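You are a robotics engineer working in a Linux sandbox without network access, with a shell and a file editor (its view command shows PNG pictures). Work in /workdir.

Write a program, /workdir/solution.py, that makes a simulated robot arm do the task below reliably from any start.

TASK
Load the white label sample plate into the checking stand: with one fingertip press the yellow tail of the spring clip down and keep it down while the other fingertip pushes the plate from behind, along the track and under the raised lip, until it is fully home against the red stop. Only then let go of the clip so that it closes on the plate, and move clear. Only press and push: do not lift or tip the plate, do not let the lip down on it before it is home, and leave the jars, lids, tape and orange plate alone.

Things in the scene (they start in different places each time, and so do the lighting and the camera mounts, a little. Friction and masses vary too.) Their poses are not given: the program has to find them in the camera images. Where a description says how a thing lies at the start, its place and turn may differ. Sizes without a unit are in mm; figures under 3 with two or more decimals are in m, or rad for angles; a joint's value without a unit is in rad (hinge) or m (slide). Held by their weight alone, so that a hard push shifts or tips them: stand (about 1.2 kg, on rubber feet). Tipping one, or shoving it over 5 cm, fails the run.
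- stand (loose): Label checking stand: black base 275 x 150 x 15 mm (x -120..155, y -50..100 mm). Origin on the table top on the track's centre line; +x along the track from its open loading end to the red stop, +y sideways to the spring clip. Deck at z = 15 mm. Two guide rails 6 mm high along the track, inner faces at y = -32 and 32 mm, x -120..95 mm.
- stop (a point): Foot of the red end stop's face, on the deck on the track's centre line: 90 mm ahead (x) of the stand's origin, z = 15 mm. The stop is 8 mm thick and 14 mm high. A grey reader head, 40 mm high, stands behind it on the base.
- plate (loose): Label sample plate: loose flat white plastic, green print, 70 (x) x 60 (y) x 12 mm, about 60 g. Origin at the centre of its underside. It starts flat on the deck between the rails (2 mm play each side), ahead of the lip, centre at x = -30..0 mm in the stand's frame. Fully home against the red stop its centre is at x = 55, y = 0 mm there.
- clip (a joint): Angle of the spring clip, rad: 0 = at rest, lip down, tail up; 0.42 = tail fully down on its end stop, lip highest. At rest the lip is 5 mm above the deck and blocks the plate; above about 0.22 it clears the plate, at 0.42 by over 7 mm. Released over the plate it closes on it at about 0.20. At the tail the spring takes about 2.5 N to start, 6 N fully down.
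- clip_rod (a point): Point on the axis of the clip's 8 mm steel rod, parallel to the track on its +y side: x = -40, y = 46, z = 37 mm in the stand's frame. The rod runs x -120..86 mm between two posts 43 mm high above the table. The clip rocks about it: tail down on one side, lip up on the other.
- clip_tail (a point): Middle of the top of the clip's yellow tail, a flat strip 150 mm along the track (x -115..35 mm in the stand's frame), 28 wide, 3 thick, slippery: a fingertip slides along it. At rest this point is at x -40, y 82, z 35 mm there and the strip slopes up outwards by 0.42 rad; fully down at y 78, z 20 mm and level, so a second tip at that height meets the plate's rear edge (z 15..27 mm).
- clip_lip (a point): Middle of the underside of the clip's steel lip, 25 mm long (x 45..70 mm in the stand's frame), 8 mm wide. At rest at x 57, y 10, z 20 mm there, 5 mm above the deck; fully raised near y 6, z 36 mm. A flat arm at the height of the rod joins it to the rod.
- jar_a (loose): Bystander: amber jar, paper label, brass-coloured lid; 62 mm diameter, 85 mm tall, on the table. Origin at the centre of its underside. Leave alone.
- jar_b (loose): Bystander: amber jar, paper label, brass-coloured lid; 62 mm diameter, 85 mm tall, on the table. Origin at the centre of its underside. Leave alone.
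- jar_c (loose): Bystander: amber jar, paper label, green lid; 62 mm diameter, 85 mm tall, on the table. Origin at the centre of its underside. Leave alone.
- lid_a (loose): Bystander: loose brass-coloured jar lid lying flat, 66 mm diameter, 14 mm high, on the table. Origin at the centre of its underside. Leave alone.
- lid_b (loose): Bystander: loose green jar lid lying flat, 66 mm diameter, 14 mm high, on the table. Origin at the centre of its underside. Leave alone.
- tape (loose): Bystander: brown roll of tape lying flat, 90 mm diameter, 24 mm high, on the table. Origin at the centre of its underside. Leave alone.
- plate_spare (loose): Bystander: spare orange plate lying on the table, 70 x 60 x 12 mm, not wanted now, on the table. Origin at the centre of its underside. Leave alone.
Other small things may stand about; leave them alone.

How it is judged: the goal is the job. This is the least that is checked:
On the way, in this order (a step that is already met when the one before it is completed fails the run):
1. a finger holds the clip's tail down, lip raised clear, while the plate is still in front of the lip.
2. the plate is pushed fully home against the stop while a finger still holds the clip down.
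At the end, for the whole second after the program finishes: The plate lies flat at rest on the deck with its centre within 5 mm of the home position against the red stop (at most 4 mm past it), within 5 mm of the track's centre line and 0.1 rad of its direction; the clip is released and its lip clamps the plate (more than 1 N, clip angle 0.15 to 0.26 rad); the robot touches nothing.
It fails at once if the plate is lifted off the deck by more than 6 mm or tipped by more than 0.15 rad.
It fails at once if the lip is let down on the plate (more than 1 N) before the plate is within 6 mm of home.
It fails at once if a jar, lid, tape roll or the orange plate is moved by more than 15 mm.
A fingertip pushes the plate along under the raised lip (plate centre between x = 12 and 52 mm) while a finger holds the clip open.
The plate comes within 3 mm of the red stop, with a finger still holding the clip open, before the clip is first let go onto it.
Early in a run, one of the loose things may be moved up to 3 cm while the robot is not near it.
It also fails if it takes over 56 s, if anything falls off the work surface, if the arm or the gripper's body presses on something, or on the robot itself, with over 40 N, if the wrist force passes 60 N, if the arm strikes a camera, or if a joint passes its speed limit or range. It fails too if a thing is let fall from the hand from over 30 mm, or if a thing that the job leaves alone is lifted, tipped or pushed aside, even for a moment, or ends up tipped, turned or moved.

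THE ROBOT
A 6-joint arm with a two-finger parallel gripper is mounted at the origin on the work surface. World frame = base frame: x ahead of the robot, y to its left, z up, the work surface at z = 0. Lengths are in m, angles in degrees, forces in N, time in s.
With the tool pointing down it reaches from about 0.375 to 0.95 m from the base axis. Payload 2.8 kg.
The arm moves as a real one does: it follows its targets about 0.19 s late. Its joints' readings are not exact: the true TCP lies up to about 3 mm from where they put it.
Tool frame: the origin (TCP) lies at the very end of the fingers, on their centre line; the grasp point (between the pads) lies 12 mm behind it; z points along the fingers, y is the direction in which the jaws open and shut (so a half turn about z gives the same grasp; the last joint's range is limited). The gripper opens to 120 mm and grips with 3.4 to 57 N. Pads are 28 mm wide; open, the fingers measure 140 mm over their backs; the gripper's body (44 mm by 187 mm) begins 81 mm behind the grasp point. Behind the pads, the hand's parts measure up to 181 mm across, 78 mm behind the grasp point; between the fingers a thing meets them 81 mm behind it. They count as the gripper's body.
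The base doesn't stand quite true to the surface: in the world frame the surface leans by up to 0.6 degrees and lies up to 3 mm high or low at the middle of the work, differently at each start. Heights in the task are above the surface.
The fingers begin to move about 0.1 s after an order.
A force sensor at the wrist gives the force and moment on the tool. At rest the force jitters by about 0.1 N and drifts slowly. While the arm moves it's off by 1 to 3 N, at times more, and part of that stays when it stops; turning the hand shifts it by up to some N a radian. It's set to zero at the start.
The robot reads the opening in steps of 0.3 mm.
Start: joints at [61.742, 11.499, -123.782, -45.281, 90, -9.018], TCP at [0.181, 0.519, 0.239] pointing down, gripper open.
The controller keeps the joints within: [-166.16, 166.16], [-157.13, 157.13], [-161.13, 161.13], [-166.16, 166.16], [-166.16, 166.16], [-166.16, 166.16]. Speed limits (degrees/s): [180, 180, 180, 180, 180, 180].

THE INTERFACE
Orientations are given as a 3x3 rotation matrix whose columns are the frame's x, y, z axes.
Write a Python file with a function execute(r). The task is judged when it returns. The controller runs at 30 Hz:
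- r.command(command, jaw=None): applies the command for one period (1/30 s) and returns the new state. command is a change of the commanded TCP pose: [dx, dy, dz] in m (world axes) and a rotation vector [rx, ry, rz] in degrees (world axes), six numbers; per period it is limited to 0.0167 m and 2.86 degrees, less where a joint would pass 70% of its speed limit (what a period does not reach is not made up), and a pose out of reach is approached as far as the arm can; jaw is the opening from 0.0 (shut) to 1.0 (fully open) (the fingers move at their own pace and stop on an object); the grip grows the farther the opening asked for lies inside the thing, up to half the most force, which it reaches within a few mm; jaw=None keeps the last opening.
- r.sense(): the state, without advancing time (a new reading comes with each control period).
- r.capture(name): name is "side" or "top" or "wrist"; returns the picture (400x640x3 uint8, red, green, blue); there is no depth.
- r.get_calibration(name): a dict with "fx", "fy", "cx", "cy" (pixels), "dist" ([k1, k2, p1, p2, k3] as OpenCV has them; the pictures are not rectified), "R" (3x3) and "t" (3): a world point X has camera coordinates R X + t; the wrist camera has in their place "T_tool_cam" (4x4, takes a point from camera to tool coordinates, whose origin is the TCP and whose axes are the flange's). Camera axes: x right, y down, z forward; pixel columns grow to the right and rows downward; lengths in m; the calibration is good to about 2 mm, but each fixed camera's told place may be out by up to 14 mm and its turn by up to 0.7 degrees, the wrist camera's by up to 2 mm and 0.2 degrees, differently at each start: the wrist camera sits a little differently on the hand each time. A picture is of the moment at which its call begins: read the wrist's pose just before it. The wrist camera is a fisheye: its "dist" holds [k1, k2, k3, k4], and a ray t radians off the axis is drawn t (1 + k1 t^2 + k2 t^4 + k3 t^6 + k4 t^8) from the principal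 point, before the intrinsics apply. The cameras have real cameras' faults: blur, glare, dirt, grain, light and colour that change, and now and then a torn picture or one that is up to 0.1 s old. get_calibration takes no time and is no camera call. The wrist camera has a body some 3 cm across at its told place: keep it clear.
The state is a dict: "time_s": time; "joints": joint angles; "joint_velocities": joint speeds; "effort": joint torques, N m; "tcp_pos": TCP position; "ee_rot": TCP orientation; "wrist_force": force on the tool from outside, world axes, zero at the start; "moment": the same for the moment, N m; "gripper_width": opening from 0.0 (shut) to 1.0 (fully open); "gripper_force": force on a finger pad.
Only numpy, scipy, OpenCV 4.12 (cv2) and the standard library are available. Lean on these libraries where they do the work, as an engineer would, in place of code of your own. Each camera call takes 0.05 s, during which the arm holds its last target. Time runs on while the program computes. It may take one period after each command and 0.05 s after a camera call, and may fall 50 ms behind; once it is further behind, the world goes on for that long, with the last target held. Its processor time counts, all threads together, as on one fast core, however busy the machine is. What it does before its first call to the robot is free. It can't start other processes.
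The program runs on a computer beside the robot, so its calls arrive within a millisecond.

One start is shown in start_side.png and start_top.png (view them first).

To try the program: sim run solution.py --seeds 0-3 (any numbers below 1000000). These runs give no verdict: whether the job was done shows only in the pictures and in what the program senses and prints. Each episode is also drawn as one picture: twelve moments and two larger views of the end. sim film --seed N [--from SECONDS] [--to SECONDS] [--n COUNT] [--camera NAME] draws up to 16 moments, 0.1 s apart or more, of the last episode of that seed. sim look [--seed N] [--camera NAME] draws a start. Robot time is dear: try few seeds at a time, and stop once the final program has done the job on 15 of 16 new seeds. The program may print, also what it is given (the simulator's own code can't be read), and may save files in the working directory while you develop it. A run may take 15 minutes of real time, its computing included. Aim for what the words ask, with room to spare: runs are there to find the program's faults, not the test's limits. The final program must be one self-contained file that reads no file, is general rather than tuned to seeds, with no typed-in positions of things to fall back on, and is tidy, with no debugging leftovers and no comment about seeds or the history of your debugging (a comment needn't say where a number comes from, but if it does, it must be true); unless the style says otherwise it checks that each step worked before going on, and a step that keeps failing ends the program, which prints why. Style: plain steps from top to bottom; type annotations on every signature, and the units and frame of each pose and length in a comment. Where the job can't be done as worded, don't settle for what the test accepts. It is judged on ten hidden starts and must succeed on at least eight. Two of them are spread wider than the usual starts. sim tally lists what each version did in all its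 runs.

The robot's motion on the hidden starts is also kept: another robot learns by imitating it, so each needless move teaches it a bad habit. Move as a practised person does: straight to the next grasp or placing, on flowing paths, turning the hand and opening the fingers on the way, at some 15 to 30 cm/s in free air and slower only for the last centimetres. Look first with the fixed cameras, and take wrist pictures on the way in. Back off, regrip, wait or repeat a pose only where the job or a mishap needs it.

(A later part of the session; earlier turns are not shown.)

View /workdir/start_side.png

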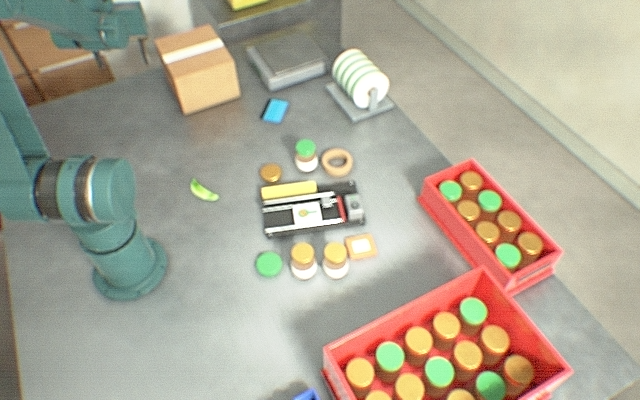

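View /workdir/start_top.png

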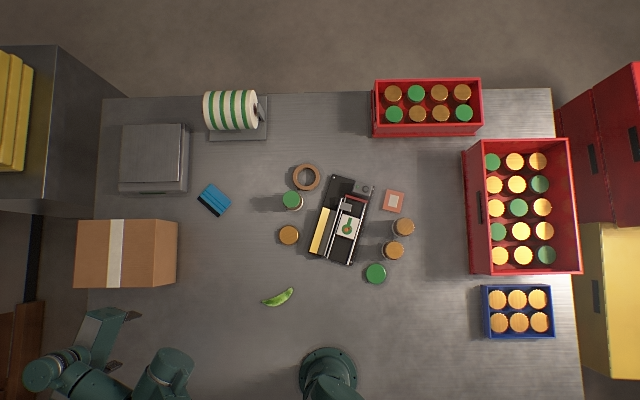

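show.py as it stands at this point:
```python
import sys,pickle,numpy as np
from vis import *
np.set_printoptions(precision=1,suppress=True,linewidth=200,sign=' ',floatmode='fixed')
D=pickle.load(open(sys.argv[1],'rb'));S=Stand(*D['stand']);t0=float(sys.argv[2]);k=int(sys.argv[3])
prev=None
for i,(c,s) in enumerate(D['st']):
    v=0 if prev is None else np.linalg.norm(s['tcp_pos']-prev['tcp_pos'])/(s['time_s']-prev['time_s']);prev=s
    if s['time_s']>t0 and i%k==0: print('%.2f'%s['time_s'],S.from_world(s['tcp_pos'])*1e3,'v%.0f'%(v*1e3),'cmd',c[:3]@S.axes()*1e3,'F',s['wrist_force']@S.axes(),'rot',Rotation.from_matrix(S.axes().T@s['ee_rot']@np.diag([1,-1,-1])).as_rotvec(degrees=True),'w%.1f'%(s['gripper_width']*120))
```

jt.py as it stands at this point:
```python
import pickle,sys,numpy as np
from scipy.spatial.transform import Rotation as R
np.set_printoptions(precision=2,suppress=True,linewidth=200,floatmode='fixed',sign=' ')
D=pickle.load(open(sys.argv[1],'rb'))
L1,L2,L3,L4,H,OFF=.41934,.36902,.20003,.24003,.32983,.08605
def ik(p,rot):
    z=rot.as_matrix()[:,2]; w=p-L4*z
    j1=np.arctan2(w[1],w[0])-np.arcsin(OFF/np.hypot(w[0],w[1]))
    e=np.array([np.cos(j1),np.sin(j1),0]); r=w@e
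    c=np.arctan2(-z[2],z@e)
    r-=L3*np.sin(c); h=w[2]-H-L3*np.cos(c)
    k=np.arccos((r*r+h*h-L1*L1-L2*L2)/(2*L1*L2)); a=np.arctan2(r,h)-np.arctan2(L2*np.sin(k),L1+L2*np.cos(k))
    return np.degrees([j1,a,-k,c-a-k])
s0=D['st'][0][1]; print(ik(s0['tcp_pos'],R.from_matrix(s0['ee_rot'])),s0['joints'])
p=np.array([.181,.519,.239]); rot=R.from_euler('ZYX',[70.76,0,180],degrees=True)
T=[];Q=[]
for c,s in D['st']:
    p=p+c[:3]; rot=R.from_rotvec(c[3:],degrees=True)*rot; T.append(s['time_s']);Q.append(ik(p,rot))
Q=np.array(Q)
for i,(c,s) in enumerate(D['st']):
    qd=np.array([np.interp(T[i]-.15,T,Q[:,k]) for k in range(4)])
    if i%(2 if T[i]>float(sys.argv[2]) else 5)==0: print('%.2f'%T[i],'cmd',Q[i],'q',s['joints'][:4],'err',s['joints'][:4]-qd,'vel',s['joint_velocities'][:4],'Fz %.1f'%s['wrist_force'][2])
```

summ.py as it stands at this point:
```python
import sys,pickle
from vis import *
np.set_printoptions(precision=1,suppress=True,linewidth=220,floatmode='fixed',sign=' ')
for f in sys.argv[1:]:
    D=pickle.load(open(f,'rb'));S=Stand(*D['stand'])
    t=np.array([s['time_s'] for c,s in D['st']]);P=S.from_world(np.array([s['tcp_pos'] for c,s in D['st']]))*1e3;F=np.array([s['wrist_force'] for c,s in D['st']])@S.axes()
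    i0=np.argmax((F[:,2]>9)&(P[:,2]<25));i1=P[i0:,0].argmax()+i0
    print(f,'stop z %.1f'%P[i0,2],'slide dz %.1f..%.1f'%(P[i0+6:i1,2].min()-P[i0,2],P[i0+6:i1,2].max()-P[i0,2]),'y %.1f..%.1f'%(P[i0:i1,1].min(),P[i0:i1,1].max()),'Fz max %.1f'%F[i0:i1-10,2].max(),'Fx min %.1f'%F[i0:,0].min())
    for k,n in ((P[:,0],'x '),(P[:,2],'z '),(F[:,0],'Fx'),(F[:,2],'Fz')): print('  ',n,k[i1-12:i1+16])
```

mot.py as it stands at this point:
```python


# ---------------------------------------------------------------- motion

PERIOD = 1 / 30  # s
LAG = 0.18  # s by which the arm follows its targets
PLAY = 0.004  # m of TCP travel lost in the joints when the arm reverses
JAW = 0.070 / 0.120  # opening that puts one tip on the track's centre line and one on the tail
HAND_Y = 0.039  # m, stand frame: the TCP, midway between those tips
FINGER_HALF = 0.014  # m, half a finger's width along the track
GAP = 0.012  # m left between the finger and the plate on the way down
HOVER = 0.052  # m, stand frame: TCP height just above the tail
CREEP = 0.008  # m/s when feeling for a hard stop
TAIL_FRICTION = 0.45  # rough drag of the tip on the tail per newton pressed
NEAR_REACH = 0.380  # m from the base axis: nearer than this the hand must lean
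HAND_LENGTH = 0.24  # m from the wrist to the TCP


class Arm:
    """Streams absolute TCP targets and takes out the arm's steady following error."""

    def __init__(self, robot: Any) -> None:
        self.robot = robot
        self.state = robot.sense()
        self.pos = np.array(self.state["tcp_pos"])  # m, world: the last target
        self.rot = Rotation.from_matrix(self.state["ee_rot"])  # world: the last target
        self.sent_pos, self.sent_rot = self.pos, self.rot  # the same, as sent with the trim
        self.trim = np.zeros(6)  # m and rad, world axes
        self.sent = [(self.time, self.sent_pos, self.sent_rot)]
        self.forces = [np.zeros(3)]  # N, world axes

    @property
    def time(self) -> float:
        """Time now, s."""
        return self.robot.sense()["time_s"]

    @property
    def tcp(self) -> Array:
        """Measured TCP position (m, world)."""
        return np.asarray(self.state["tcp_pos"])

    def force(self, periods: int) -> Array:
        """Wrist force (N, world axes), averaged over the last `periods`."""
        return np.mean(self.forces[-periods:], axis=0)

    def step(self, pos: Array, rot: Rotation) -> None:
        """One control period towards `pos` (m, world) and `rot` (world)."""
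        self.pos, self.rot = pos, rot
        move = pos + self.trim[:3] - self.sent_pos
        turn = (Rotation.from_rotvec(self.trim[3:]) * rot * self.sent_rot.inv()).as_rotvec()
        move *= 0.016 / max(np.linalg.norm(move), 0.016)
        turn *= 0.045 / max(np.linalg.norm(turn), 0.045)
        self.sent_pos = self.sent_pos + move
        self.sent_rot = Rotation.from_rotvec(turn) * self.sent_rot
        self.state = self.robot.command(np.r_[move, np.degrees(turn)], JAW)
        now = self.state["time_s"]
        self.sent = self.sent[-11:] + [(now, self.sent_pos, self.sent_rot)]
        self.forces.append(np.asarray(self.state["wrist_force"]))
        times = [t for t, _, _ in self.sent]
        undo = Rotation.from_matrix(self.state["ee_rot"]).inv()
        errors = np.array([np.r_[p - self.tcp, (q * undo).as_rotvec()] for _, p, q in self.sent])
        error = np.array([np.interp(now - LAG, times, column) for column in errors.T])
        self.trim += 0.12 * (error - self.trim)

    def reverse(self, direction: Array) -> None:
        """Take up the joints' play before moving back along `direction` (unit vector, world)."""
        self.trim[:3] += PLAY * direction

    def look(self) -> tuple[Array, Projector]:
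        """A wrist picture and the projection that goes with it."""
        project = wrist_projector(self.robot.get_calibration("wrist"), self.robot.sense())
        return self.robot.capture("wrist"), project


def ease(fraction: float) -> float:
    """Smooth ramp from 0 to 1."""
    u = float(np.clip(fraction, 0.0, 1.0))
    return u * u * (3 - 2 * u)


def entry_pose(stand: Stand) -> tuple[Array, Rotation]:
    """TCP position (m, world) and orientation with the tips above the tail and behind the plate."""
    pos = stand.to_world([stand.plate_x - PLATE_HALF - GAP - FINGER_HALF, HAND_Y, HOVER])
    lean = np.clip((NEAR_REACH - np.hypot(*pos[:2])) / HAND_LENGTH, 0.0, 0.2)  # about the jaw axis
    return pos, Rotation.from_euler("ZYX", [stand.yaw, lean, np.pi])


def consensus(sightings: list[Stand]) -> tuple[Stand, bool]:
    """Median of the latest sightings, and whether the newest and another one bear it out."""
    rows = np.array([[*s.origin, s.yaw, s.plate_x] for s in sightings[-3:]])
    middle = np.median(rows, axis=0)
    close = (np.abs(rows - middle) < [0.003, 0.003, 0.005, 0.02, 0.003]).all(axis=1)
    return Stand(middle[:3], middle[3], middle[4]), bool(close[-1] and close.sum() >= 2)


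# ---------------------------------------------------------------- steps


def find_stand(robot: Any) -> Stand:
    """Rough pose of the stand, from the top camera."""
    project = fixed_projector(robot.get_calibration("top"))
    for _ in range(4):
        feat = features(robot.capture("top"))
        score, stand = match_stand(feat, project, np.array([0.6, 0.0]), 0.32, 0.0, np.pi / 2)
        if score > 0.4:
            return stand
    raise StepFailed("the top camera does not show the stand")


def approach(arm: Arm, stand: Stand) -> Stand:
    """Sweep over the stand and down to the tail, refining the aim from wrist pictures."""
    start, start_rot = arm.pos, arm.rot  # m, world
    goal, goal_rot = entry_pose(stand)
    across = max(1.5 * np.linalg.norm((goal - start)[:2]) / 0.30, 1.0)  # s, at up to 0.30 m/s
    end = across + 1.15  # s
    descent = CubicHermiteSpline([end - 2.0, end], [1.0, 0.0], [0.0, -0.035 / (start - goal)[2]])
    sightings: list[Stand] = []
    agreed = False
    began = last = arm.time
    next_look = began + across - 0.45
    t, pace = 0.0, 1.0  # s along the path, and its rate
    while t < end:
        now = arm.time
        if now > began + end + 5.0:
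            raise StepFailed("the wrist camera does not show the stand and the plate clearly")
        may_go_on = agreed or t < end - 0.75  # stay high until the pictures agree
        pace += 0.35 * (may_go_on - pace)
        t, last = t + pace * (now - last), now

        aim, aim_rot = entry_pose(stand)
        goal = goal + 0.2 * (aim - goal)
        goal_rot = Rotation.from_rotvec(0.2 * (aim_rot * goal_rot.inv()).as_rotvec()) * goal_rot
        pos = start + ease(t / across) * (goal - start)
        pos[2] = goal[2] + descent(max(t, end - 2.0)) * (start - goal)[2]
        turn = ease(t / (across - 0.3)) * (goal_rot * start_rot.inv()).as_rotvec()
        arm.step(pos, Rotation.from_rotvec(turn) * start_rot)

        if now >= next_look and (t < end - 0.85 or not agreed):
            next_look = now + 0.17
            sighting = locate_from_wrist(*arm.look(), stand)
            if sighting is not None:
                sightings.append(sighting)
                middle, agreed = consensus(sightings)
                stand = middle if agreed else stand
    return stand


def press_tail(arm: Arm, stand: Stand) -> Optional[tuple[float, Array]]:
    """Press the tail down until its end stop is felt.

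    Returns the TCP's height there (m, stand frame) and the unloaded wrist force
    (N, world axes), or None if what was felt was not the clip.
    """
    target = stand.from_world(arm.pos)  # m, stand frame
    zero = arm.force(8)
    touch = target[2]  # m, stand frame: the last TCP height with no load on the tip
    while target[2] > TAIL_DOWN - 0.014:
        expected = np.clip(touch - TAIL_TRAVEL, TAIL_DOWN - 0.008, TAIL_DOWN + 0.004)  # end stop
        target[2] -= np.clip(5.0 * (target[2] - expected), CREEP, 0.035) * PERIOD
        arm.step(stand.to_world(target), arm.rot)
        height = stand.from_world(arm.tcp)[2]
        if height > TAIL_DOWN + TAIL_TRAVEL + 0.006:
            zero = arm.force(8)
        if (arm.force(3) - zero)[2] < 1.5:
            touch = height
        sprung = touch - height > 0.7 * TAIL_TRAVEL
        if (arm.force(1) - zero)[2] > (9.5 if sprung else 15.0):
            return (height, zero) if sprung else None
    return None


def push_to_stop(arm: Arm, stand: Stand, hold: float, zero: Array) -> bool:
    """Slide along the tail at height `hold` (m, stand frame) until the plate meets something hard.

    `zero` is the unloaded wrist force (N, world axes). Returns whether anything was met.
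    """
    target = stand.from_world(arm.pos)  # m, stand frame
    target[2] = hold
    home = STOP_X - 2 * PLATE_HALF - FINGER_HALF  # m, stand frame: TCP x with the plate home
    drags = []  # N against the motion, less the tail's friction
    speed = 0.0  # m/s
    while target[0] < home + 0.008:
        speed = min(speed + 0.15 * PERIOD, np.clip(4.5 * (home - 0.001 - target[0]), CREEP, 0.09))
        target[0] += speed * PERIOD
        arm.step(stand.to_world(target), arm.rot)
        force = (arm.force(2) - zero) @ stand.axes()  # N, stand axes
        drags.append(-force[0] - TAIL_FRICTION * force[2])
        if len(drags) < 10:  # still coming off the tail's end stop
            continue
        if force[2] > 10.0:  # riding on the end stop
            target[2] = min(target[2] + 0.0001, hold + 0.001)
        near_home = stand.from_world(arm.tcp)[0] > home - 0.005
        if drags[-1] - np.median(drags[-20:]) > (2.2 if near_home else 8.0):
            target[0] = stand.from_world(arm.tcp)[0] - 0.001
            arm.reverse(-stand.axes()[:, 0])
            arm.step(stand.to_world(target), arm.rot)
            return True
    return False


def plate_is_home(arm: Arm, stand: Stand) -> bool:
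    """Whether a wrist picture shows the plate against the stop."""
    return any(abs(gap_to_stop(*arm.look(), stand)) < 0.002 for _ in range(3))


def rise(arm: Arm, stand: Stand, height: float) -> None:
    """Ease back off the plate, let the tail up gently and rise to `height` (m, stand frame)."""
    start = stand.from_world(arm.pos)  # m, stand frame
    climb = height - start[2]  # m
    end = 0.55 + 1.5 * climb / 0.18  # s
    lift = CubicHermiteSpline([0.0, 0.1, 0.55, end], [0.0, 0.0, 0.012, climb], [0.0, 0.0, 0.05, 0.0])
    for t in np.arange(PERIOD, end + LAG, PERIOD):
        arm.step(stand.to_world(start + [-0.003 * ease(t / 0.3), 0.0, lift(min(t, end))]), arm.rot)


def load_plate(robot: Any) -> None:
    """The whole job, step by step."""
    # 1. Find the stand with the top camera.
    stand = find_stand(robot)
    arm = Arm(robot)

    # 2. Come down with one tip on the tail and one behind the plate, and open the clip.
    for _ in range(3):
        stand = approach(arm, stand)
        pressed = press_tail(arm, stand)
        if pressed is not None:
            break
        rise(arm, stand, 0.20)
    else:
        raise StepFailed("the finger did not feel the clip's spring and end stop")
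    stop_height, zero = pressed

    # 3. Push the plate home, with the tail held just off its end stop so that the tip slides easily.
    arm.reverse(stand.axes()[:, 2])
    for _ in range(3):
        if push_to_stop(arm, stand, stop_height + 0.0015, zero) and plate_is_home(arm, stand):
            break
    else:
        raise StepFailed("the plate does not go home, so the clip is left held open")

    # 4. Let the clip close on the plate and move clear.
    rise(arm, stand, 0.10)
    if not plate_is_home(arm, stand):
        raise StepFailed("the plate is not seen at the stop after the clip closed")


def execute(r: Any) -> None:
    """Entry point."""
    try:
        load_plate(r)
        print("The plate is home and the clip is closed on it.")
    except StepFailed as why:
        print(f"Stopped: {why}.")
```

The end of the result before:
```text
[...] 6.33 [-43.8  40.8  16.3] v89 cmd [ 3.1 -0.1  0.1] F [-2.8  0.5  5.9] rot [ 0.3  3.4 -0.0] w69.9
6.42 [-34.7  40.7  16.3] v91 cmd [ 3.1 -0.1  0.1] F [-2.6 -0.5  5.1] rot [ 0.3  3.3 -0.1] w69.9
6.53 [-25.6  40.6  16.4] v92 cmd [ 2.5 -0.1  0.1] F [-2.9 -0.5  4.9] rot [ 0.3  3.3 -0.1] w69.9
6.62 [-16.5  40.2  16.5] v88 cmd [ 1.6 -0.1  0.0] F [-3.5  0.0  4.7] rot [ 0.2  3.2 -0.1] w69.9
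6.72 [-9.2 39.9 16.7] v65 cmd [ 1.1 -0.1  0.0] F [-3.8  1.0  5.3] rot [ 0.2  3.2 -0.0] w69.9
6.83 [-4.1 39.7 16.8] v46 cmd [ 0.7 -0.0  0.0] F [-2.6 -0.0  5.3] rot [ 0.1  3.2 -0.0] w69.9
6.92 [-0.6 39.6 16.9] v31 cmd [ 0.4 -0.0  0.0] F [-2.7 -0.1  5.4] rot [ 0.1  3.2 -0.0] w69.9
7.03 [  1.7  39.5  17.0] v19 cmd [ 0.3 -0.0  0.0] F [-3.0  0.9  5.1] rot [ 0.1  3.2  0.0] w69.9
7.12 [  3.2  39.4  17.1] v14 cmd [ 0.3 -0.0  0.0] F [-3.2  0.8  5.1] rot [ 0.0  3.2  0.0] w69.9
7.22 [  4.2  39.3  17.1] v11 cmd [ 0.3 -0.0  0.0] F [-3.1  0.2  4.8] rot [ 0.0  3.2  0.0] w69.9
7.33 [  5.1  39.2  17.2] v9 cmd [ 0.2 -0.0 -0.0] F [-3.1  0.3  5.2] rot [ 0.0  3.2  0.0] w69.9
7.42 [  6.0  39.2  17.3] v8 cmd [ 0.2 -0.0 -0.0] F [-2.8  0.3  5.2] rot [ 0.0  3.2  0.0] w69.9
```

```bash
cd /workdir; python3 show.py data/run_612_-87.pkl 6.0 2 | head -30; python3 jt.py data/run_612_-87.pkl 6.0 | awk '$1>5.9' | head -30
```

```text
6.01 [-71.4  39.5  17.4] v9 cmd [-0.1 -0.0 -0.3] F [ 0.1 -2.9  6.4] rot [-0.1 -0.3  0.0] w69.9
6.08 [-71.4  39.5  16.8] v9 cmd [-0.1 -0.0 -0.3] F [ 0.3 -2.2  6.8] rot [-0.1 -0.3  0.0] w69.9
6.14 [-71.3  39.6  16.4] v4 cmd [-0.1 -0.0 -0.3] F [-1.3 -2.9  9.8] rot [-0.1 -0.3  0.1] w69.9
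6.21 [-71.3  39.6  16.2] v3 cmd [ 0.0 -0.0  8.2] F [-3.8 -3.6 14.8] rot [-0.1 -0.3  0.1] w69.9
6.28 [-71.3  39.6  16.2] v2 cmd [ 0.4 -0.0 -0.6] F [-4.5 -3.9 15.4] rot [-0.1 -0.3  0.1] w69.9
6.34 [-71.4  39.6  16.5] v8 cmd [ 0.7 -0.0 -0.5] F [-1.0 -2.5  6.9] rot [-0.1 -0.3  0.0] w69.9
6.41 [-71.4  39.8  17.0] v8 cmd [ 1.1 -0.1  0.1] F [ 1.5 -1.4  6.2] rot [-0.1 -0.2  0.0] w69.9
6.47 [-71.4  39.6  16.6] v12 cmd [ 1.5 -0.1  0.3] F [-0.7 -2.9  6.3] rot [-0.1 -0.1  0.0] w69.9
6.54 [-70.9  39.9  16.4] v12 cmd [ 1.9 -0.0  0.2] F [-4.1 -2.0  9.9] rot [-0.1  0.1  0.1] w69.9
6.61 [-69.2  40.8  16.3] v30 cmd [ 2.3 -0.1  0.0] F [-4.5 -0.7  8.5] rot [ 0.1  0.2  0.1] w69.9
6.67 [-66.4  41.2  16.4] v47 cmd [ 2.7 -0.2  0.1] F [-2.7  0.4  4.8] rot [ 0.2  0.3  0.1] w69.9
6.74 [-62.1  41.1  17.4] v72 cmd [ 2.9 -0.2  0.1] F [-3.2  1.5  4.4] rot [ 0.2  0.2  0.0] w69.9
6.81 [-57.3  40.6  18.2] v76 cmd [ 3.0 -0.1 -0.0] F [-3.9  1.5  2.9] rot [ 0.2  0.2  0.0] w69.9
6.88 [-51.5  39.6  19.4] v97 cmd [ 3.0 -0.0 -0.1] F [-2.3  1.4  3.0] rot [ 0.2  0.1 -0.0] w69.9
6.94 [-44.7  38.7  21.0] v108 cmd [ 2.9  0.0 -0.2] F [-1.5  1.9  5.7] rot [ 0.2 -0.1 -0.1] w69.9
7.01 [-38.6  38.0  21.1] v86 cmd [ 2.9  0.1 -0.3] F [-1.4  0.8  5.1] rot [ 0.2 -0.1 -0.1] w69.9
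7.08 [-33.2  37.5  20.3] v84 cmd [ 3.0  0.1 -0.2] F [-3.3 -0.5  5.0] rot [ 0.1  0.0 -0.2] w69.9
7.14 [-27.7  37.3  19.4] v84 cmd [ 2.9  0.1 -0.1] F [-2.3 -0.2  4.6] rot [ 0.1  0.1 -0.2] w69.9
7.21 [-21.9  37.4  18.8] v87 cmd [ 2.1  0.1 -0.0] F [-2.6 -0.8  5.1] rot [ 0.1  0.1 -0.2] w69.9
7.28 [-16.2  37.6  18.5] v85 cmd [ 1.6  0.1 -0.0] F [-2.6  0.2  5.8] rot [ 0.1  0.1 -0.1] w69.9
7.34 [-11.2  37.9  18.3] v71 cmd [ 1.2  0.1 -0.0] F [-2.0  0.4  5.6] rot [ 0.1  0.1 -0.1] w69.9
7.41 [-7.2 38.2 18.1] v56 cmd [ 0.9  0.1 -0.0] F [-2.3  0.2  4.7] rot [ 0.1  0.1 -0.1] w69.9
7.47 [-4.1 38.4 18.0] v43 cmd [ 0.7  0.0 -0.0] F [-3.0  0.5  5.8] rot [ 0.1  0.1 -0.1] w69.9
7.54 [-1.7 38.6 17.9] v34 cmd [ 0.5  0.0  0.0] F [-2.4  0.3  5.4] rot [ 0.1  0.1 -0.1] w69.9
7.61 [  0.2  38.6  17.8] v28 cmd [ 0.3  0.0  0.0] F [-2.8  0.4  5.7] rot [ 0.1  0.1 -0.1] w69.9
7.67 [  1.6  38.6  17.7] v19 cmd [ 0.3  0.0  0.0] F [-2.5  0.8  5.5] rot [ 0.1  0.1 -0.1] w69.9
7.74 [  2.6  38.6  17.7] v14 cmd [ 0.3  0.0  0.0] F [-2.5  0.1  5.2] rot [ 0.1  0.1 -0.0] w69.9
7.81 [  3.5  38.7  17.7] v11 cmd [ 0.3  0.0  0.0] F [-2.4  0.3  4.8] rot [ 0.0  0.0 -0.0] w69.9
7.88 [  4.1  38.7  17.7] v10 cmd [ 0.3  0.0  0.0] F [-2.2  0.6  5.2] rot [ 0.0  0.0 -0.0] w69.9
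7.94 [  4.7  38.6  17.7] v9 cmd [ 0.2  0.0  0.0] F [-2.9  0.9  5.0] rot [ 0.0  0.0 -0.0] w69.9
[  61.76   11.49 -123.79  -45.02] [  61.75   11.50 -123.79  -45.01   90.00   -9.02]
5.91 cmd [ -12.03   44.79 -127.13  -81.86] q [ -11.86   44.55 -127.02  -81.80] err [ 0.14 -0.01  0.11 -0.10] vel [-0.04  2.01  0.45 -1.87] Fz 6.1
6.01 cmd [ -12.05   44.93 -127.13  -81.94] q [ -11.85   44.72 -126.99  -81.96] err [ 0.16  0.00  0.14 -0.15] vel [-0.07  1.52  0.23 -1.48] Fz 6.4
6.08 cmd [ -12.06   45.02 -127.13  -82.00] q [ -11.85   44.82 -126.98  -82.05] err [ 0.18  0.01  0.15 -0.18] vel [ 0.08  1.48  0.30 -1.41] Fz 6.8
6.14 cmd [ -12.08   45.11 -127.13  -82.05] q [ -11.86   44.90 -126.97  -82.15] err [ 0.19 -0.01  0.16 -0.22] vel [-0.16  0.81 -0.33 -1.75] Fz 9.8
6.21 cmd [ -12.09   43.75 -127.36  -80.88] q [ -11.85   44.95 -126.98  -82.26] err [ 0.21 -0.04  0.15 -0.28] vel [-0.04  0.73 -0.22 -1.70] Fz 14.8
6.28 cmd [ -12.11   43.94 -127.21  -80.86] q [ -11.86   44.96 -126.99  -82.28] err [ 0.22 -0.13  0.14 -0.24] vel [ 0.10 -0.27 -0.10 -0.04] Fz 15.4
6.34 cmd [ -12.14   44.13 -126.95  -80.75] q [ -11.86   44.89 -126.99  -82.17] err [ 0.23  0.43  0.25 -0.70] vel [ 0.11 -2.23  0.30  4.38] Fz 6.9
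6.41 cmd [ -12.17   44.25 -126.62  -80.49] q [ -11.84   44.76 -126.96  -81.92] err [ 0.26  0.86  0.30 -1.05] vel [-0.06 -1.29  0.50  2.97] Fz 6.2
6.47 cmd [ -12.21   44.21 -126.19  -80.01] q [ -11.85   44.75 -126.85  -81.65] err [ 0.29  0.66  0.17 -0.87] vel [-0.15  0.36  2.23  5.07] Fz 6.3
6.54 cmd [ -12.26   44.25 -125.64  -79.52] q [ -11.85   44.73 -126.68  -81.31] err [ 0.32  0.48  0.02 -0.73] vel [ 0.75  0.10  4.42  5.66] Fz 9.9
6.61 cmd [ -12.31   44.38 -124.95  -78.99] q [ -11.83   44.75 -126.33  -80.90] err [ 0.37  0.54 -0.03 -0.76] vel [-0.25  0.02  5.71  7.28] Fz 8.5
6.67 cmd [ -12.38   44.52 -124.16  -78.38] q [ -11.85   44.78 -125.85  -80.39] err [ 0.39  0.54 -0.07 -0.75] vel [-0.74  0.23  7.89  7.66] Fz 4.8
6.74 cmd [ -12.44   44.70 -123.26  -77.69] q [ -11.90   44.77 -125.26  -79.87] err [ 0.40  0.43 -0.12 -0.74] vel [-0.90 -0.07 10.17  8.88] Fz 4.4
6.81 cmd [ -12.50   44.92 -122.28  -76.95] q [ -12.00   44.78 -124.53  -79.15] err [ 0.36  0.29 -0.16 -0.61] vel [-2.05  0.18 11.61 11.57] Fz 2.9
6.88 cmd [ -12.55   45.18 -121.30  -76.24] q [ -12.14   44.78 -123.70  -78.38] err [ 0.29  0.13 -0.20 -0.51] vel [-2.03 -0.10 13.41 11.37] Fz 3.0
6.94 cmd [ -12.58   45.46 -120.32  -75.55] q [ -12.27   44.82 -122.76  -77.65] err [ 0.22 -0.04 -0.24 -0.52] vel [-1.87  1.81 14.72 10.72] Fz 5.7
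7.01 cmd [ -12.59   45.77 -119.33  -74.84] q [ -12.39   45.02 -121.80  -76.89] err [ 0.15 -0.09 -0.26 -0.47] vel [-1.39  3.81 14.04 11.62] Fz 5.1
7.08 cmd [ -12.60   46.07 -118.33  -74.14] q [ -12.47   45.30 -120.85  -76.13] err [ 0.10 -0.09 -0.29 -0.41] vel [-1.00  4.64 14.54 11.27] Fz 5.0
7.14 cmd [ -12.61   46.36 -117.33  -73.45] q [ -12.53   45.62 -119.88  -75.40] err [ 0.06 -0.08 -0.30 -0.38] vel [-0.55  4.80 14.83 10.81] Fz 4.6
7.21 cmd [ -12.61   46.59 -116.55  -72.92] q [ -12.56   45.93 -118.89  -74.69] err [ 0.04 -0.07 -0.31 -0.38] vel [-0.38  4.50 14.75 10.15] Fz 5.1
7.28 cmd [ -12.61   46.76 -115.98  -72.54] q [ -12.58   46.22 -117.93  -74.04] err [ 0.03 -0.08 -0.36 -0.43] vel [-0.05  3.99 13.50  9.04] Fz 5.8
7.34 cmd [ -12.60   46.89 -115.55  -72.25] q [ -12.58   46.46 -117.10  -73.48] err [ 0.03 -0.08 -0.37 -0.44] vel [-0.05  3.41 11.47  7.54] Fz 5.6
7.41 cmd [ -12.59   46.99 -115.21  -72.02] q [ -12.58   46.67 -116.42  -73.02] err [ 0.02 -0.05 -0.31 -0.39] vel [-0.03  2.61  9.11  6.25] Fz 4.7
7.47 cmd [ -12.59   47.07 -114.97  -71.86] q [ -12.58   46.83 -115.89  -72.65] err [ 0.02 -0.03 -0.24 -0.33] vel [-0.11  2.22  7.11  4.92] Fz 5.8
7.54 cmd [ -12.58   47.12 -114.79  -71.75] q [ -12.58   46.96 -115.47  -72.36] err [ 0.02 -0.01 -0.17 -0.29] vel [ 0.07  1.75  5.48  3.67] Fz 5.4
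7.61 cmd [ -12.58   47.16 -114.66  -71.67] q [ -12.58   47.05 -115.14  -72.14] err [ 0.01  0.00 -0.12 -0.24] vel [-0.09  1.30  4.17  2.79] Fz 5.7
7.67 cmd [ -12.57   47.19 -114.56  -71.61] q [ -12.58   47.13 -114.91  -71.98] err [ 0.00  0.02 -0.08 -0.21] vel [-0.04  0.82  3.09  1.97] Fz 5.5
7.74 cmd [ -12.57   47.22 -114.47  -71.55] q [ -12.58   47.18 -114.73  -71.86] err [-0.00  0.03 -0.04 -0.18] vel [-0.07  0.39  2.18  1.47] Fz 5.2
7.81 cmd [ -12.56   47.24 -114.38  -71.49] q [ -12.58   47.22 -114.59  -71.77] err [-0.01  0.04 -0.00 -0.15] vel [ 0.01  0.54  1.81  1.27] Fz 4.8
```

```bash
cd /workdir; python3 - <<'E'
s=open('mot.py').read()
s=s.replace("PLAY = 0.004  # m of TCP travel lost in the joints when the arm reverses\n","""PLAY = np.radians([0.12, 0.26, 0.17, 0.17, 0.0])  # how far joints 1-4 and 6 trail when they turn
SHOULDER_HEIGHT, UPPER_ARM, FOREARM = 0.330, 0.419, 0.369  # m
""")
a=s.index("    def reverse");b=s.index("    def look")
s=s[:a]+s[b:]
s=s.replace("            arm.reverse(-stand.axes()[:, 0])\n","").replace("    arm.reverse(stand.axes()[:, 2])\n","")
a=s.index("class Arm");b=s.index("    @property")
s=s[:a]+'''def jacobian(state: dict) -> Array:
    """TCP motion (m and rad, world axes) per rad of joints 1-4 and 6, one column each."""
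    base, shoulder, elbow = np.radians(state["joints"][:3])
    up = np.array([0.0, 0.0, 1.0])
    out = np.array([np.cos(base), np.sin(base), 0.0])
    side = np.cross(up, out)
    at_shoulder = SHOULDER_HEIGHT * up  # m, world
    at_elbow = at_shoulder + UPPER_ARM * (np.sin(shoulder) * out + np.cos(shoulder) * up)
    at_wrist = at_elbow + FOREARM * (np.sin(shoulder - elbow) * out + np.cos(shoulder - elbow) * up)
    axes = np.array([up, side, -side, side, state["ee_rot"][:, 2]])
    levers = state["tcp_pos"] - np.array([at_shoulder, at_shoulder, at_elbow, at_wrist, state["tcp_pos"]])
    return np.hstack([np.cross(axes, levers), axes]).T


class Arm:
    """Streams absolute TCP targets, making up for the joints' play and the steady following error."""

    def __init__(self, robot: Any) -> None:
        self.robot = robot
        self.state = robot.sense()
        self.pos = np.array(self.state["tcp_pos"])  # m, world: the last target
        self.rot = Rotation.from_matrix(self.state["ee_rot"])  # world: the last target
        self.sent_pos, self.sent_rot = self.pos, self.rot  # the same with the corrections added
        self.lead = np.zeros(5)  # rad per joint: taken-up play
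        self.trim = np.zeros(6)  # m and rad, world axes: following error
        self.history = [(self.time, self.pos, self.rot, self.trim)]
        self.forces = [np.zeros(3)]  # N, world axes

'''+s[b:]
a=s.index("        self.pos, self.rot = pos, rot");b=s.index("    def look")
s=s[:a]+'''        joints = jacobian(self.state)
        change = np.r_[pos - self.pos, (rot * self.rot.inv()).as_rotvec()]
        self.lead = np.clip(self.lead + 8 * np.linalg.lstsq(joints, change, rcond=None)[0], -PLAY, PLAY)
        self.pos, self.rot = pos, rot

        correction = self.trim + joints @ self.lead
        move = pos + correction[:3] - self.sent_pos
        turn = (Rotation.from_rotvec(correction[3:]) * rot * self.sent_rot.inv()).as_rotvec()
        move *= MAX_MOVE / max(np.linalg.norm(move), MAX_MOVE)
        turn *= MAX_TURN / max(np.linalg.norm(turn), MAX_TURN)
        self.sent_pos = self.sent_pos + move
        self.sent_rot = Rotation.from_rotvec(turn) * self.sent_rot
        self.state = self.robot.command(np.r_[move, np.degrees(turn)], JAW)
        self.forces.append(np.asarray(self.state["wrist_force"]))

        # Compare where the hand is with what was asked for one lag ago.
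        now = self.state["time_s"]
        self.history = self.history[-11:] + [(now, pos, rot, self.trim)]
        undo = Rotation.from_matrix(self.state["ee_rot"]).inv()
        times = [entry[0] for entry in self.history]
        errors = [np.r_[p - self.tcp, (q * undo).as_rotvec()] + trim for _, p, q, trim in self.history]
        error = np.array([np.interp(now - LAG, times, column) for column in np.transpose(errors)])
        self.trim = self.trim + 0.12 * (error - self.trim)

'''+s[b:]
s=s.replace("LAG = 0.18","MAX_MOVE, MAX_TURN = 0.016, 0.045  # m and rad in one period\nLAG = 0.18")
open('mot.py','w').write(s)
E
cat vis.py mot.py harness.py > dev.py; sim run dev.py --seeds 4,11 | grep -v see\ t;  python3 summ.py $(ls -t data/run*|head -2); python3 show.py $(ls -t data/run_61*|head -1) 3.6 2 | head -60
```

```text
seed 4: ran (10.87 s, 0.12 s of it while the program computed)
  peaks (forces smoothed over 0.04 s; joint_speed as a share of its limit): {'wrist_N': 19.16, 'joint_speed': 0.22}
  printed:
      top [601. -83.   0.] -16
       press_tail t=6.14 [-71.9  39.4  16.3] [0.3 0.9 0.1]
       push_to_stop t=8.07 [ 5.4 37.7 18.1] True
       gap 0.75
       gap 1.0
    The plate is home and the clip is closed on it.
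       data/run_611_-87.pkl
seed 11: ran (10.98 s, 0.23 s of it while the program computed)
  peaks (forces smoothed over 0.04 s; joint_speed as a share of its limit): {'wrist_N': 15.71, 'joint_speed': 0.25}
  printed:
      top [463. -58.   0.] -20
       press_tail t=5.78 [-86.5  40.1  14.8] [-0.3  0.7  0.5]
       push_to_stop t=8.18 [ 7. 39. 16.] True
       gap 0.5
       gap 0.75
    The plate is home and the clip is closed on it.
       data/run_478_-59.pkl
seed 4 drawn, picture: /workdir/pics/film_13_4.png
seed 11 drawn, picture: /workdir/pics/film_13_11.png
2 run
data/run_611_-87.pkl stop z 16.3 slide dz -0.4..2.0 y 36.8..41.4 Fz max 17.1 Fx min -9.3
   x  [ 2.9  3.3  3.7  4.1  4.4  4.8  5.1  5.3  5.3  5.4  5.4  5.4  5.4  5.4  5.4  5.4  5.4  5.4  5.3  5.3  5.1  4.7  3.9  3.2  2.5  1.3  0.2 -0.3]
   z  [ 18.1  18.2  18.2  18.2  18.3  18.3  18.3  18.3  18.2  18.2  18.1  18.1  18.1  18.1  18.1  18.2  18.2  18.5  18.8  19.4  20.2  21.2  22.0  22.9  23.8  24.4  24.8  25.8]
   Fx [-2.4 -2.4 -2.2 -2.5 -2.0 -2.7 -2.8 -4.2 -5.8 -7.3 -8.7 -9.3 -9.3 -9.3 -9.1 -7.2 -3.7 -1.6 -1.0 -0.1  1.4  1.5  1.2  1.2  1.5 -0.0  0.1  0.2]
   Fz [ 4.8  4.8  4.3  4.7  4.8  4.6  4.7  5.4  7.5  8.8 10.0 10.6 10.6 10.7 10.5  9.7  6.5  4.2  3.6  3.7  4.0  4.1  3.4  3.2  2.5 -0.4 -0.7 -0.9]
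data/run_478_-59.pkl stop z 14.8 slide dz 0.5..1.5 y 39.0..40.5 Fz max 14.7 Fx min -9.9
   x  [ 5.6  5.8  6.1  6.3  6.5  6.6  6.7  7.0  7.0  7.0  7.1  7.0  7.5  7.5  7.5  7.5  7.4  7.4  7.4  7.3  7.2  6.6  5.8  5.1  4.7  4.4  4.0  3.1]
   z  [ 16.3  16.3  16.3  16.3  16.3  16.2  16.2  16.2  16.2  16.1  16.1  16.0  16.1  16.1  16.1  16.1  16.1  16.2  16.3  16.7  17.3  17.8  18.4  19.3  20.3  21.5  22.6  23.1]
   Fx [-2.9 -2.8 -3.0 -3.2 -4.1 -4.6 -4.6 -5.5 -6.5 -7.9 -8.7 -9.9 -7.1 -6.9 -6.7 -6.0 -3.8 -1.6  0.0  0.7  1.3  1.8  1.0  0.8  0.9  0.5  0.5 -0.1]
   Fz [  6.2   6.0   6.0   5.4   6.9   7.4   7.4   8.2   9.7  11.4  12.4  13.4  10.9  10.6  10.5  10.3   7.8   5.3   4.4   3.8   4.5   4.6   4.2   4.7   4.7   4.4   3.8   0.8]
3.67 [-79.2  38.2 162.4] v151 cmd [  0.6  -0.0 -10.6] F [-1.3  0.1 -1.8] rot [-0.1  0.3 -0.3] w69.9
3.74 [-77.1  37.8 155.5] v99 cmd [ 0.4  0.1 -4.0] F [-0.0  0.1  0.3] rot [-0.1  0.2 -0.3] w69.9
3.81 [-74.0  38.0 148.2] v130 cmd [ 0.1  0.1 -4.3] F [ 0.6 -0.1  0.8] rot [-0.0 -0.0 -0.3] w69.9
3.88 [-72.8  38.1 139.2] v132 cmd [-0.1  0.1 -4.1] F [-1.0  1.2 -1.8] rot [-0.0  0.0 -0.2] w69.9
3.94 [-70.5  38.2 131.6] v117 cmd [-0.2  0.0 -4.0] F [-0.3 -0.1 -0.6] rot [-0.0 -0.2 -0.2] w69.9
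4.01 [-70.2  38.3 123.1] v132 cmd [-0.3  0.0 -3.9] F [ 0.1  0.0 -1.2] rot [-0.0 -0.2 -0.2] w69.9
4.08 [-70.5  38.2 114.6] v126 cmd [-0.2  0.1 -3.7] F [-0.7  1.2 -1.5] rot [-0.0 -0.1 -0.1] w69.9
4.14 [-70.6  38.4 106.6] v120 cmd [-0.2  0.1 -3.5] F [ 0.1 -0.2 -1.0] rot [ 0.0 -0.1 -0.1] w69.9
4.21 [-70.9  38.3  98.8] v115 cmd [-0.2  0.0 -3.3] F [ 0.6  0.4 -0.5] rot [ 0.0 -0.1 -0.1] w69.9
4.28 [-71.2  38.3  91.4] v110 cmd [-0.2  0.0 -3.0] F [ 0.4  1.0 -1.8] rot [ 0.0 -0.1 -0.1] w69.9
4.34 [-71.4  38.3  84.4] v103 cmd [-0.1  0.0 -2.7] F [ 0.1  0.5 -1.1] rot [ 0.0 -0.1 -0.1] w69.9
4.41 [-72.0  38.5  77.4] v107 cmd [ 0.2  0.1 -2.2] F [ 0.3 -0.2  0.7] rot [ 0.1 -0.0 -0.0] w69.9
4.47 [-73.3  38.5  70.3] v107 cmd [ 0.8  0.1 -1.5] F [-0.7  0.9 -0.9] rot [ 0.1  0.2  0.0] w69.9
4.54 [-74.0  38.5  64.1] v87 cmd [ 0.9  0.1 -1.1] F [-0.1  1.2 -1.5] rot [ 0.1  0.3  0.0] w69.9
4.61 [-74.3  38.4  59.1] v73 cmd [ 0.1  0.0 -1.1] F [ 0.5  0.8 -0.3] rot [ 0.1  0.3  0.0] w69.9
4.67 [-74.8  38.4  54.8] v61 cmd [ 0.1  0.0 -1.0] F [ 0.7  1.0 -0.2] rot [ 0.1  0.3  0.0] w69.9
4.74 [-75.0  38.4  51.7] v44 cmd [ 0.2  0.0 -1.0] F [ 0.6  0.5  0.1] rot [ 0.1  0.3  0.0] w69.9
4.81 [-75.1  38.5  49.1] v37 cmd [ 0.2  0.0 -1.0] F [ 0.2 -0.4  0.6] rot [ 0.1  0.3  0.1] w69.9
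4.88 [-74.4  39.3  47.2] v32 cmd [ 0.1 -0.0 -1.0] F [ 0.3  1.6  0.8] rot [ 0.1  0.2  0.1] w69.9
4.94 [-73.1  39.9  45.6] v31 cmd [-0.0 -0.1 -1.1] F [-0.2  0.6  0.1] rot [ 0.1  0.0  0.2] w69.9
5.01 [-72.5  40.3  43.7] v30 cmd [-0.1 -0.1 -1.1] F [-0.4  0.9 -0.1] rot [ 0.1 -0.0  0.2] w69.9
5.08 [-72.1  40.6  41.7] v31 cmd [-0.1 -0.1 -1.1] F [-0.4  1.5 -0.1] rot [ 0.1 -0.1  0.3] w69.9
5.14 [-72.0  40.7  39.6] v32 cmd [-0.1 -0.1 -1.1] F [-0.0  1.4 -0.1] rot [ 0.1 -0.1  0.3] w69.9
5.21 [-72.0  40.7  37.4] v33 cmd [-0.1 -0.1 -1.2] F [ 0.4  0.6 -0.5] rot [ 0.1 -0.1  0.3] w69.9
5.28 [-72.1  40.7  35.1] v34 cmd [-0.1 -0.1 -1.2] F [ 0.1  0.6  0.2] rot [ 0.1 -0.1  0.3] w69.9
5.34 [-72.2  40.7  32.8] v35 cmd [-0.1 -0.1 -1.2] F [-0.4  0.1 -0.0] rot [ 0.1 -0.1  0.2] w69.9
5.41 [-72.1  40.7  30.8] v26 cmd [-0.1 -0.1 -1.2] F [-1.4  0.1  2.2] rot [ 0.1 -0.1  0.2] w69.9
5.47 [-72.1  40.5  28.6] v36 cmd [-0.1 -0.1 -1.2] F [-0.9 -0.3  2.4] rot [ 0.1 -0.1  0.1] w69.9
5.54 [-72.2  40.1  26.3] v34 cmd [-0.1 -0.1 -0.9] F [-1.3 -0.7  2.9] rot [-0.0 -0.1  0.1] w69.9
5.61 [-72.2  39.7  24.0] v34 cmd [-0.1 -0.0 -0.6] F [-0.8 -1.2  4.4] rot [-0.1 -0.1  0.1] w69.9
5.67 [-72.3  39.2  22.1] v30 cmd [-0.1 -0.0 -0.5] F [-0.9 -3.0  5.7] rot [-0.2 -0.1  0.1] w69.9
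5.74 [-72.2  38.9  20.5] v21 cmd [-0.1  0.0 -0.4] F [-0.1 -3.7  6.2] rot [-0.2 -0.1  0.0] w69.9
5.81 [-72.1  39.2  19.5] v15 cmd [-0.1 -0.0 -0.4] F [-0.4 -2.7  6.4] rot [-0.2 -0.2  0.1] w69.9
5.88 [-72.0  39.1  18.6] v13 cmd [-0.1 -0.0 -0.3] F [-0.5 -3.4  6.0] rot [-0.2 -0.2  0.0] w69.9
5.94 [-72.0  39.3  17.9] v11 cmd [-0.1 -0.0 -0.3] F [-0.3 -2.6  6.3] rot [-0.2 -0.2  0.1] w69.9
6.01 [-71.9  39.2  17.3] v9 cmd [-0.1 -0.0 -0.3] F [ 0.1 -3.1  6.5] rot [-0.2 -0.2  0.0] w69.9
6.08 [-72.0  39.4  16.7] v9 cmd [-0.1 -0.0 -0.3] F [ 0.1 -2.1  6.8] rot [-0.1 -0.2  0.1] w69.9
6.14 [-71.9  39.4  16.3] v4 cmd [-0.1 -0.0 -0.3] F [-1.7 -2.9 10.0] rot [-0.1 -0.2  0.1] w69.9
6.21 [-71.8  39.4  16.2] v2 cmd [ 3.5  0.2  0.8] F [-3.5 -3.5 14.5] rot [-0.1 -0.3  0.1] w69.9
6.28 [-71.9  39.4  16.2] v1 cmd [-0.1 -0.1 -1.3] F [-3.5 -3.7 13.8] rot [-0.1 -0.3  0.1] w69.9
6.34 [-71.9  39.4  16.4] v3 cmd [ 0.5 -0.1 -1.0] F [-1.2 -2.8  8.8] rot [-0.1 -0.2  0.1] w69.9
6.41 [-71.8  39.4  16.2] v5 cmd [ 1.3 -0.0  0.3] F [-4.5 -3.8 14.5] rot [-0.1 -0.1  0.1] w69.9
6.47 [-71.2  39.8  16.0] v16 cmd [ 1.7 -0.0  0.2] F [-7.7 -5.0 17.1] rot [-0.1  0.0  0.1] w69.9
6.54 [-69.8  40.6  15.9] v26 cmd [ 2.1 -0.1  0.2] F [-7.3 -1.8 16.3] rot [ 0.1  0.1  0.1] w69.9
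6.61 [-67.5  41.3  16.0] v39 cmd [ 2.4 -0.2  0.2] F [-6.7 -0.3 12.7] rot [ 0.2  0.2  0.1] w69.9
6.67 [-64.3  41.4  16.1] v51 cmd [ 2.8 -0.2  0.2] F [-3.8  0.7  7.1] rot [ 0.3  0.3  0.0] w69.9
6.74 [-60.2  41.0  16.6] v65 cmd [ 3.1 -0.1  0.1] F [-3.6  1.6  4.1] rot [ 0.2  0.3 -0.0] w69.9
6.81 [-54.8  40.9  17.9] v87 cmd [ 3.1 -0.1  0.0] F [-4.0  1.4  3.4] rot [ 0.2  0.2 -0.1] w69.9
6.88 [-49.3  40.1  18.1] v83 cmd [ 3.0 -0.1 -0.0] F [-2.5  1.4  4.0] rot [ 0.2  0.2 -0.1] w69.9
6.94 [-43.6  39.2  18.0] v89 cmd [ 3.1 -0.0  0.0] F [-2.2  2.0  6.1] rot [ 0.2  0.3 -0.1] w69.9
7.01 [-37.7  38.5  17.9] v89 cmd [ 3.1  0.0  0.0] F [-1.5  1.3  5.2] rot [ 0.2  0.3 -0.1] w69.9
7.08 [-31.8  37.9  17.7] v90 cmd [ 3.1  0.1  0.1] F [-3.3  0.4  4.9] rot [ 0.2  0.4 -0.2] w69.9
7.14 [-25.8  37.3  17.6] v90 cmd [ 2.6  0.1  0.1] F [-2.3  0.6  4.4] rot [ 0.1  0.4 -0.2] w69.9
7.21 [-19.8  37.0  17.6] v90 cmd [ 1.9  0.2  0.1] F [-2.4 -0.1  4.9] rot [ 0.0  0.3 -0.2] w69.9
7.28 [-14.2  36.8  17.6] v81 cmd [ 1.4  0.2  0.1] F [-2.5  0.5  5.6] rot [-0.0  0.3 -0.2] w69.9
7.34 [-9.6 36.8 17.7] v64 cmd [ 1.1  0.2  0.0] F [-2.0  0.6  5.4] rot [-0.0  0.2 -0.1] w69.9
7.41 [-6.1 36.9 17.7] v49 cmd [ 0.8  0.1  0.0] F [-2.3  0.3  4.5] rot [-0.1  0.2 -0.1] w69.9
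7.47 [-3.3 37.2 17.8] v39 cmd [ 0.6  0.1  0.0] F [-2.9  0.6  5.5] rot [-0.1  0.2 -0.1] w69.9
7.54 [-1.1 37.3 17.8] v31 cmd [ 0.4  0.1  0.0] F [-2.4  0.3  5.1] rot [-0.1  0.2 -0.1] w69.9
7.61 [  0.6  37.4  18.0] v25 cmd [ 0.3  0.1  0.0] F [-2.7  0.4  5.4] rot [-0.1  0.1 -0.1] w69.9
Exception ignored on flushing sys.stdout:
BrokenPipeError: [Errno 32] Broken pipe
```

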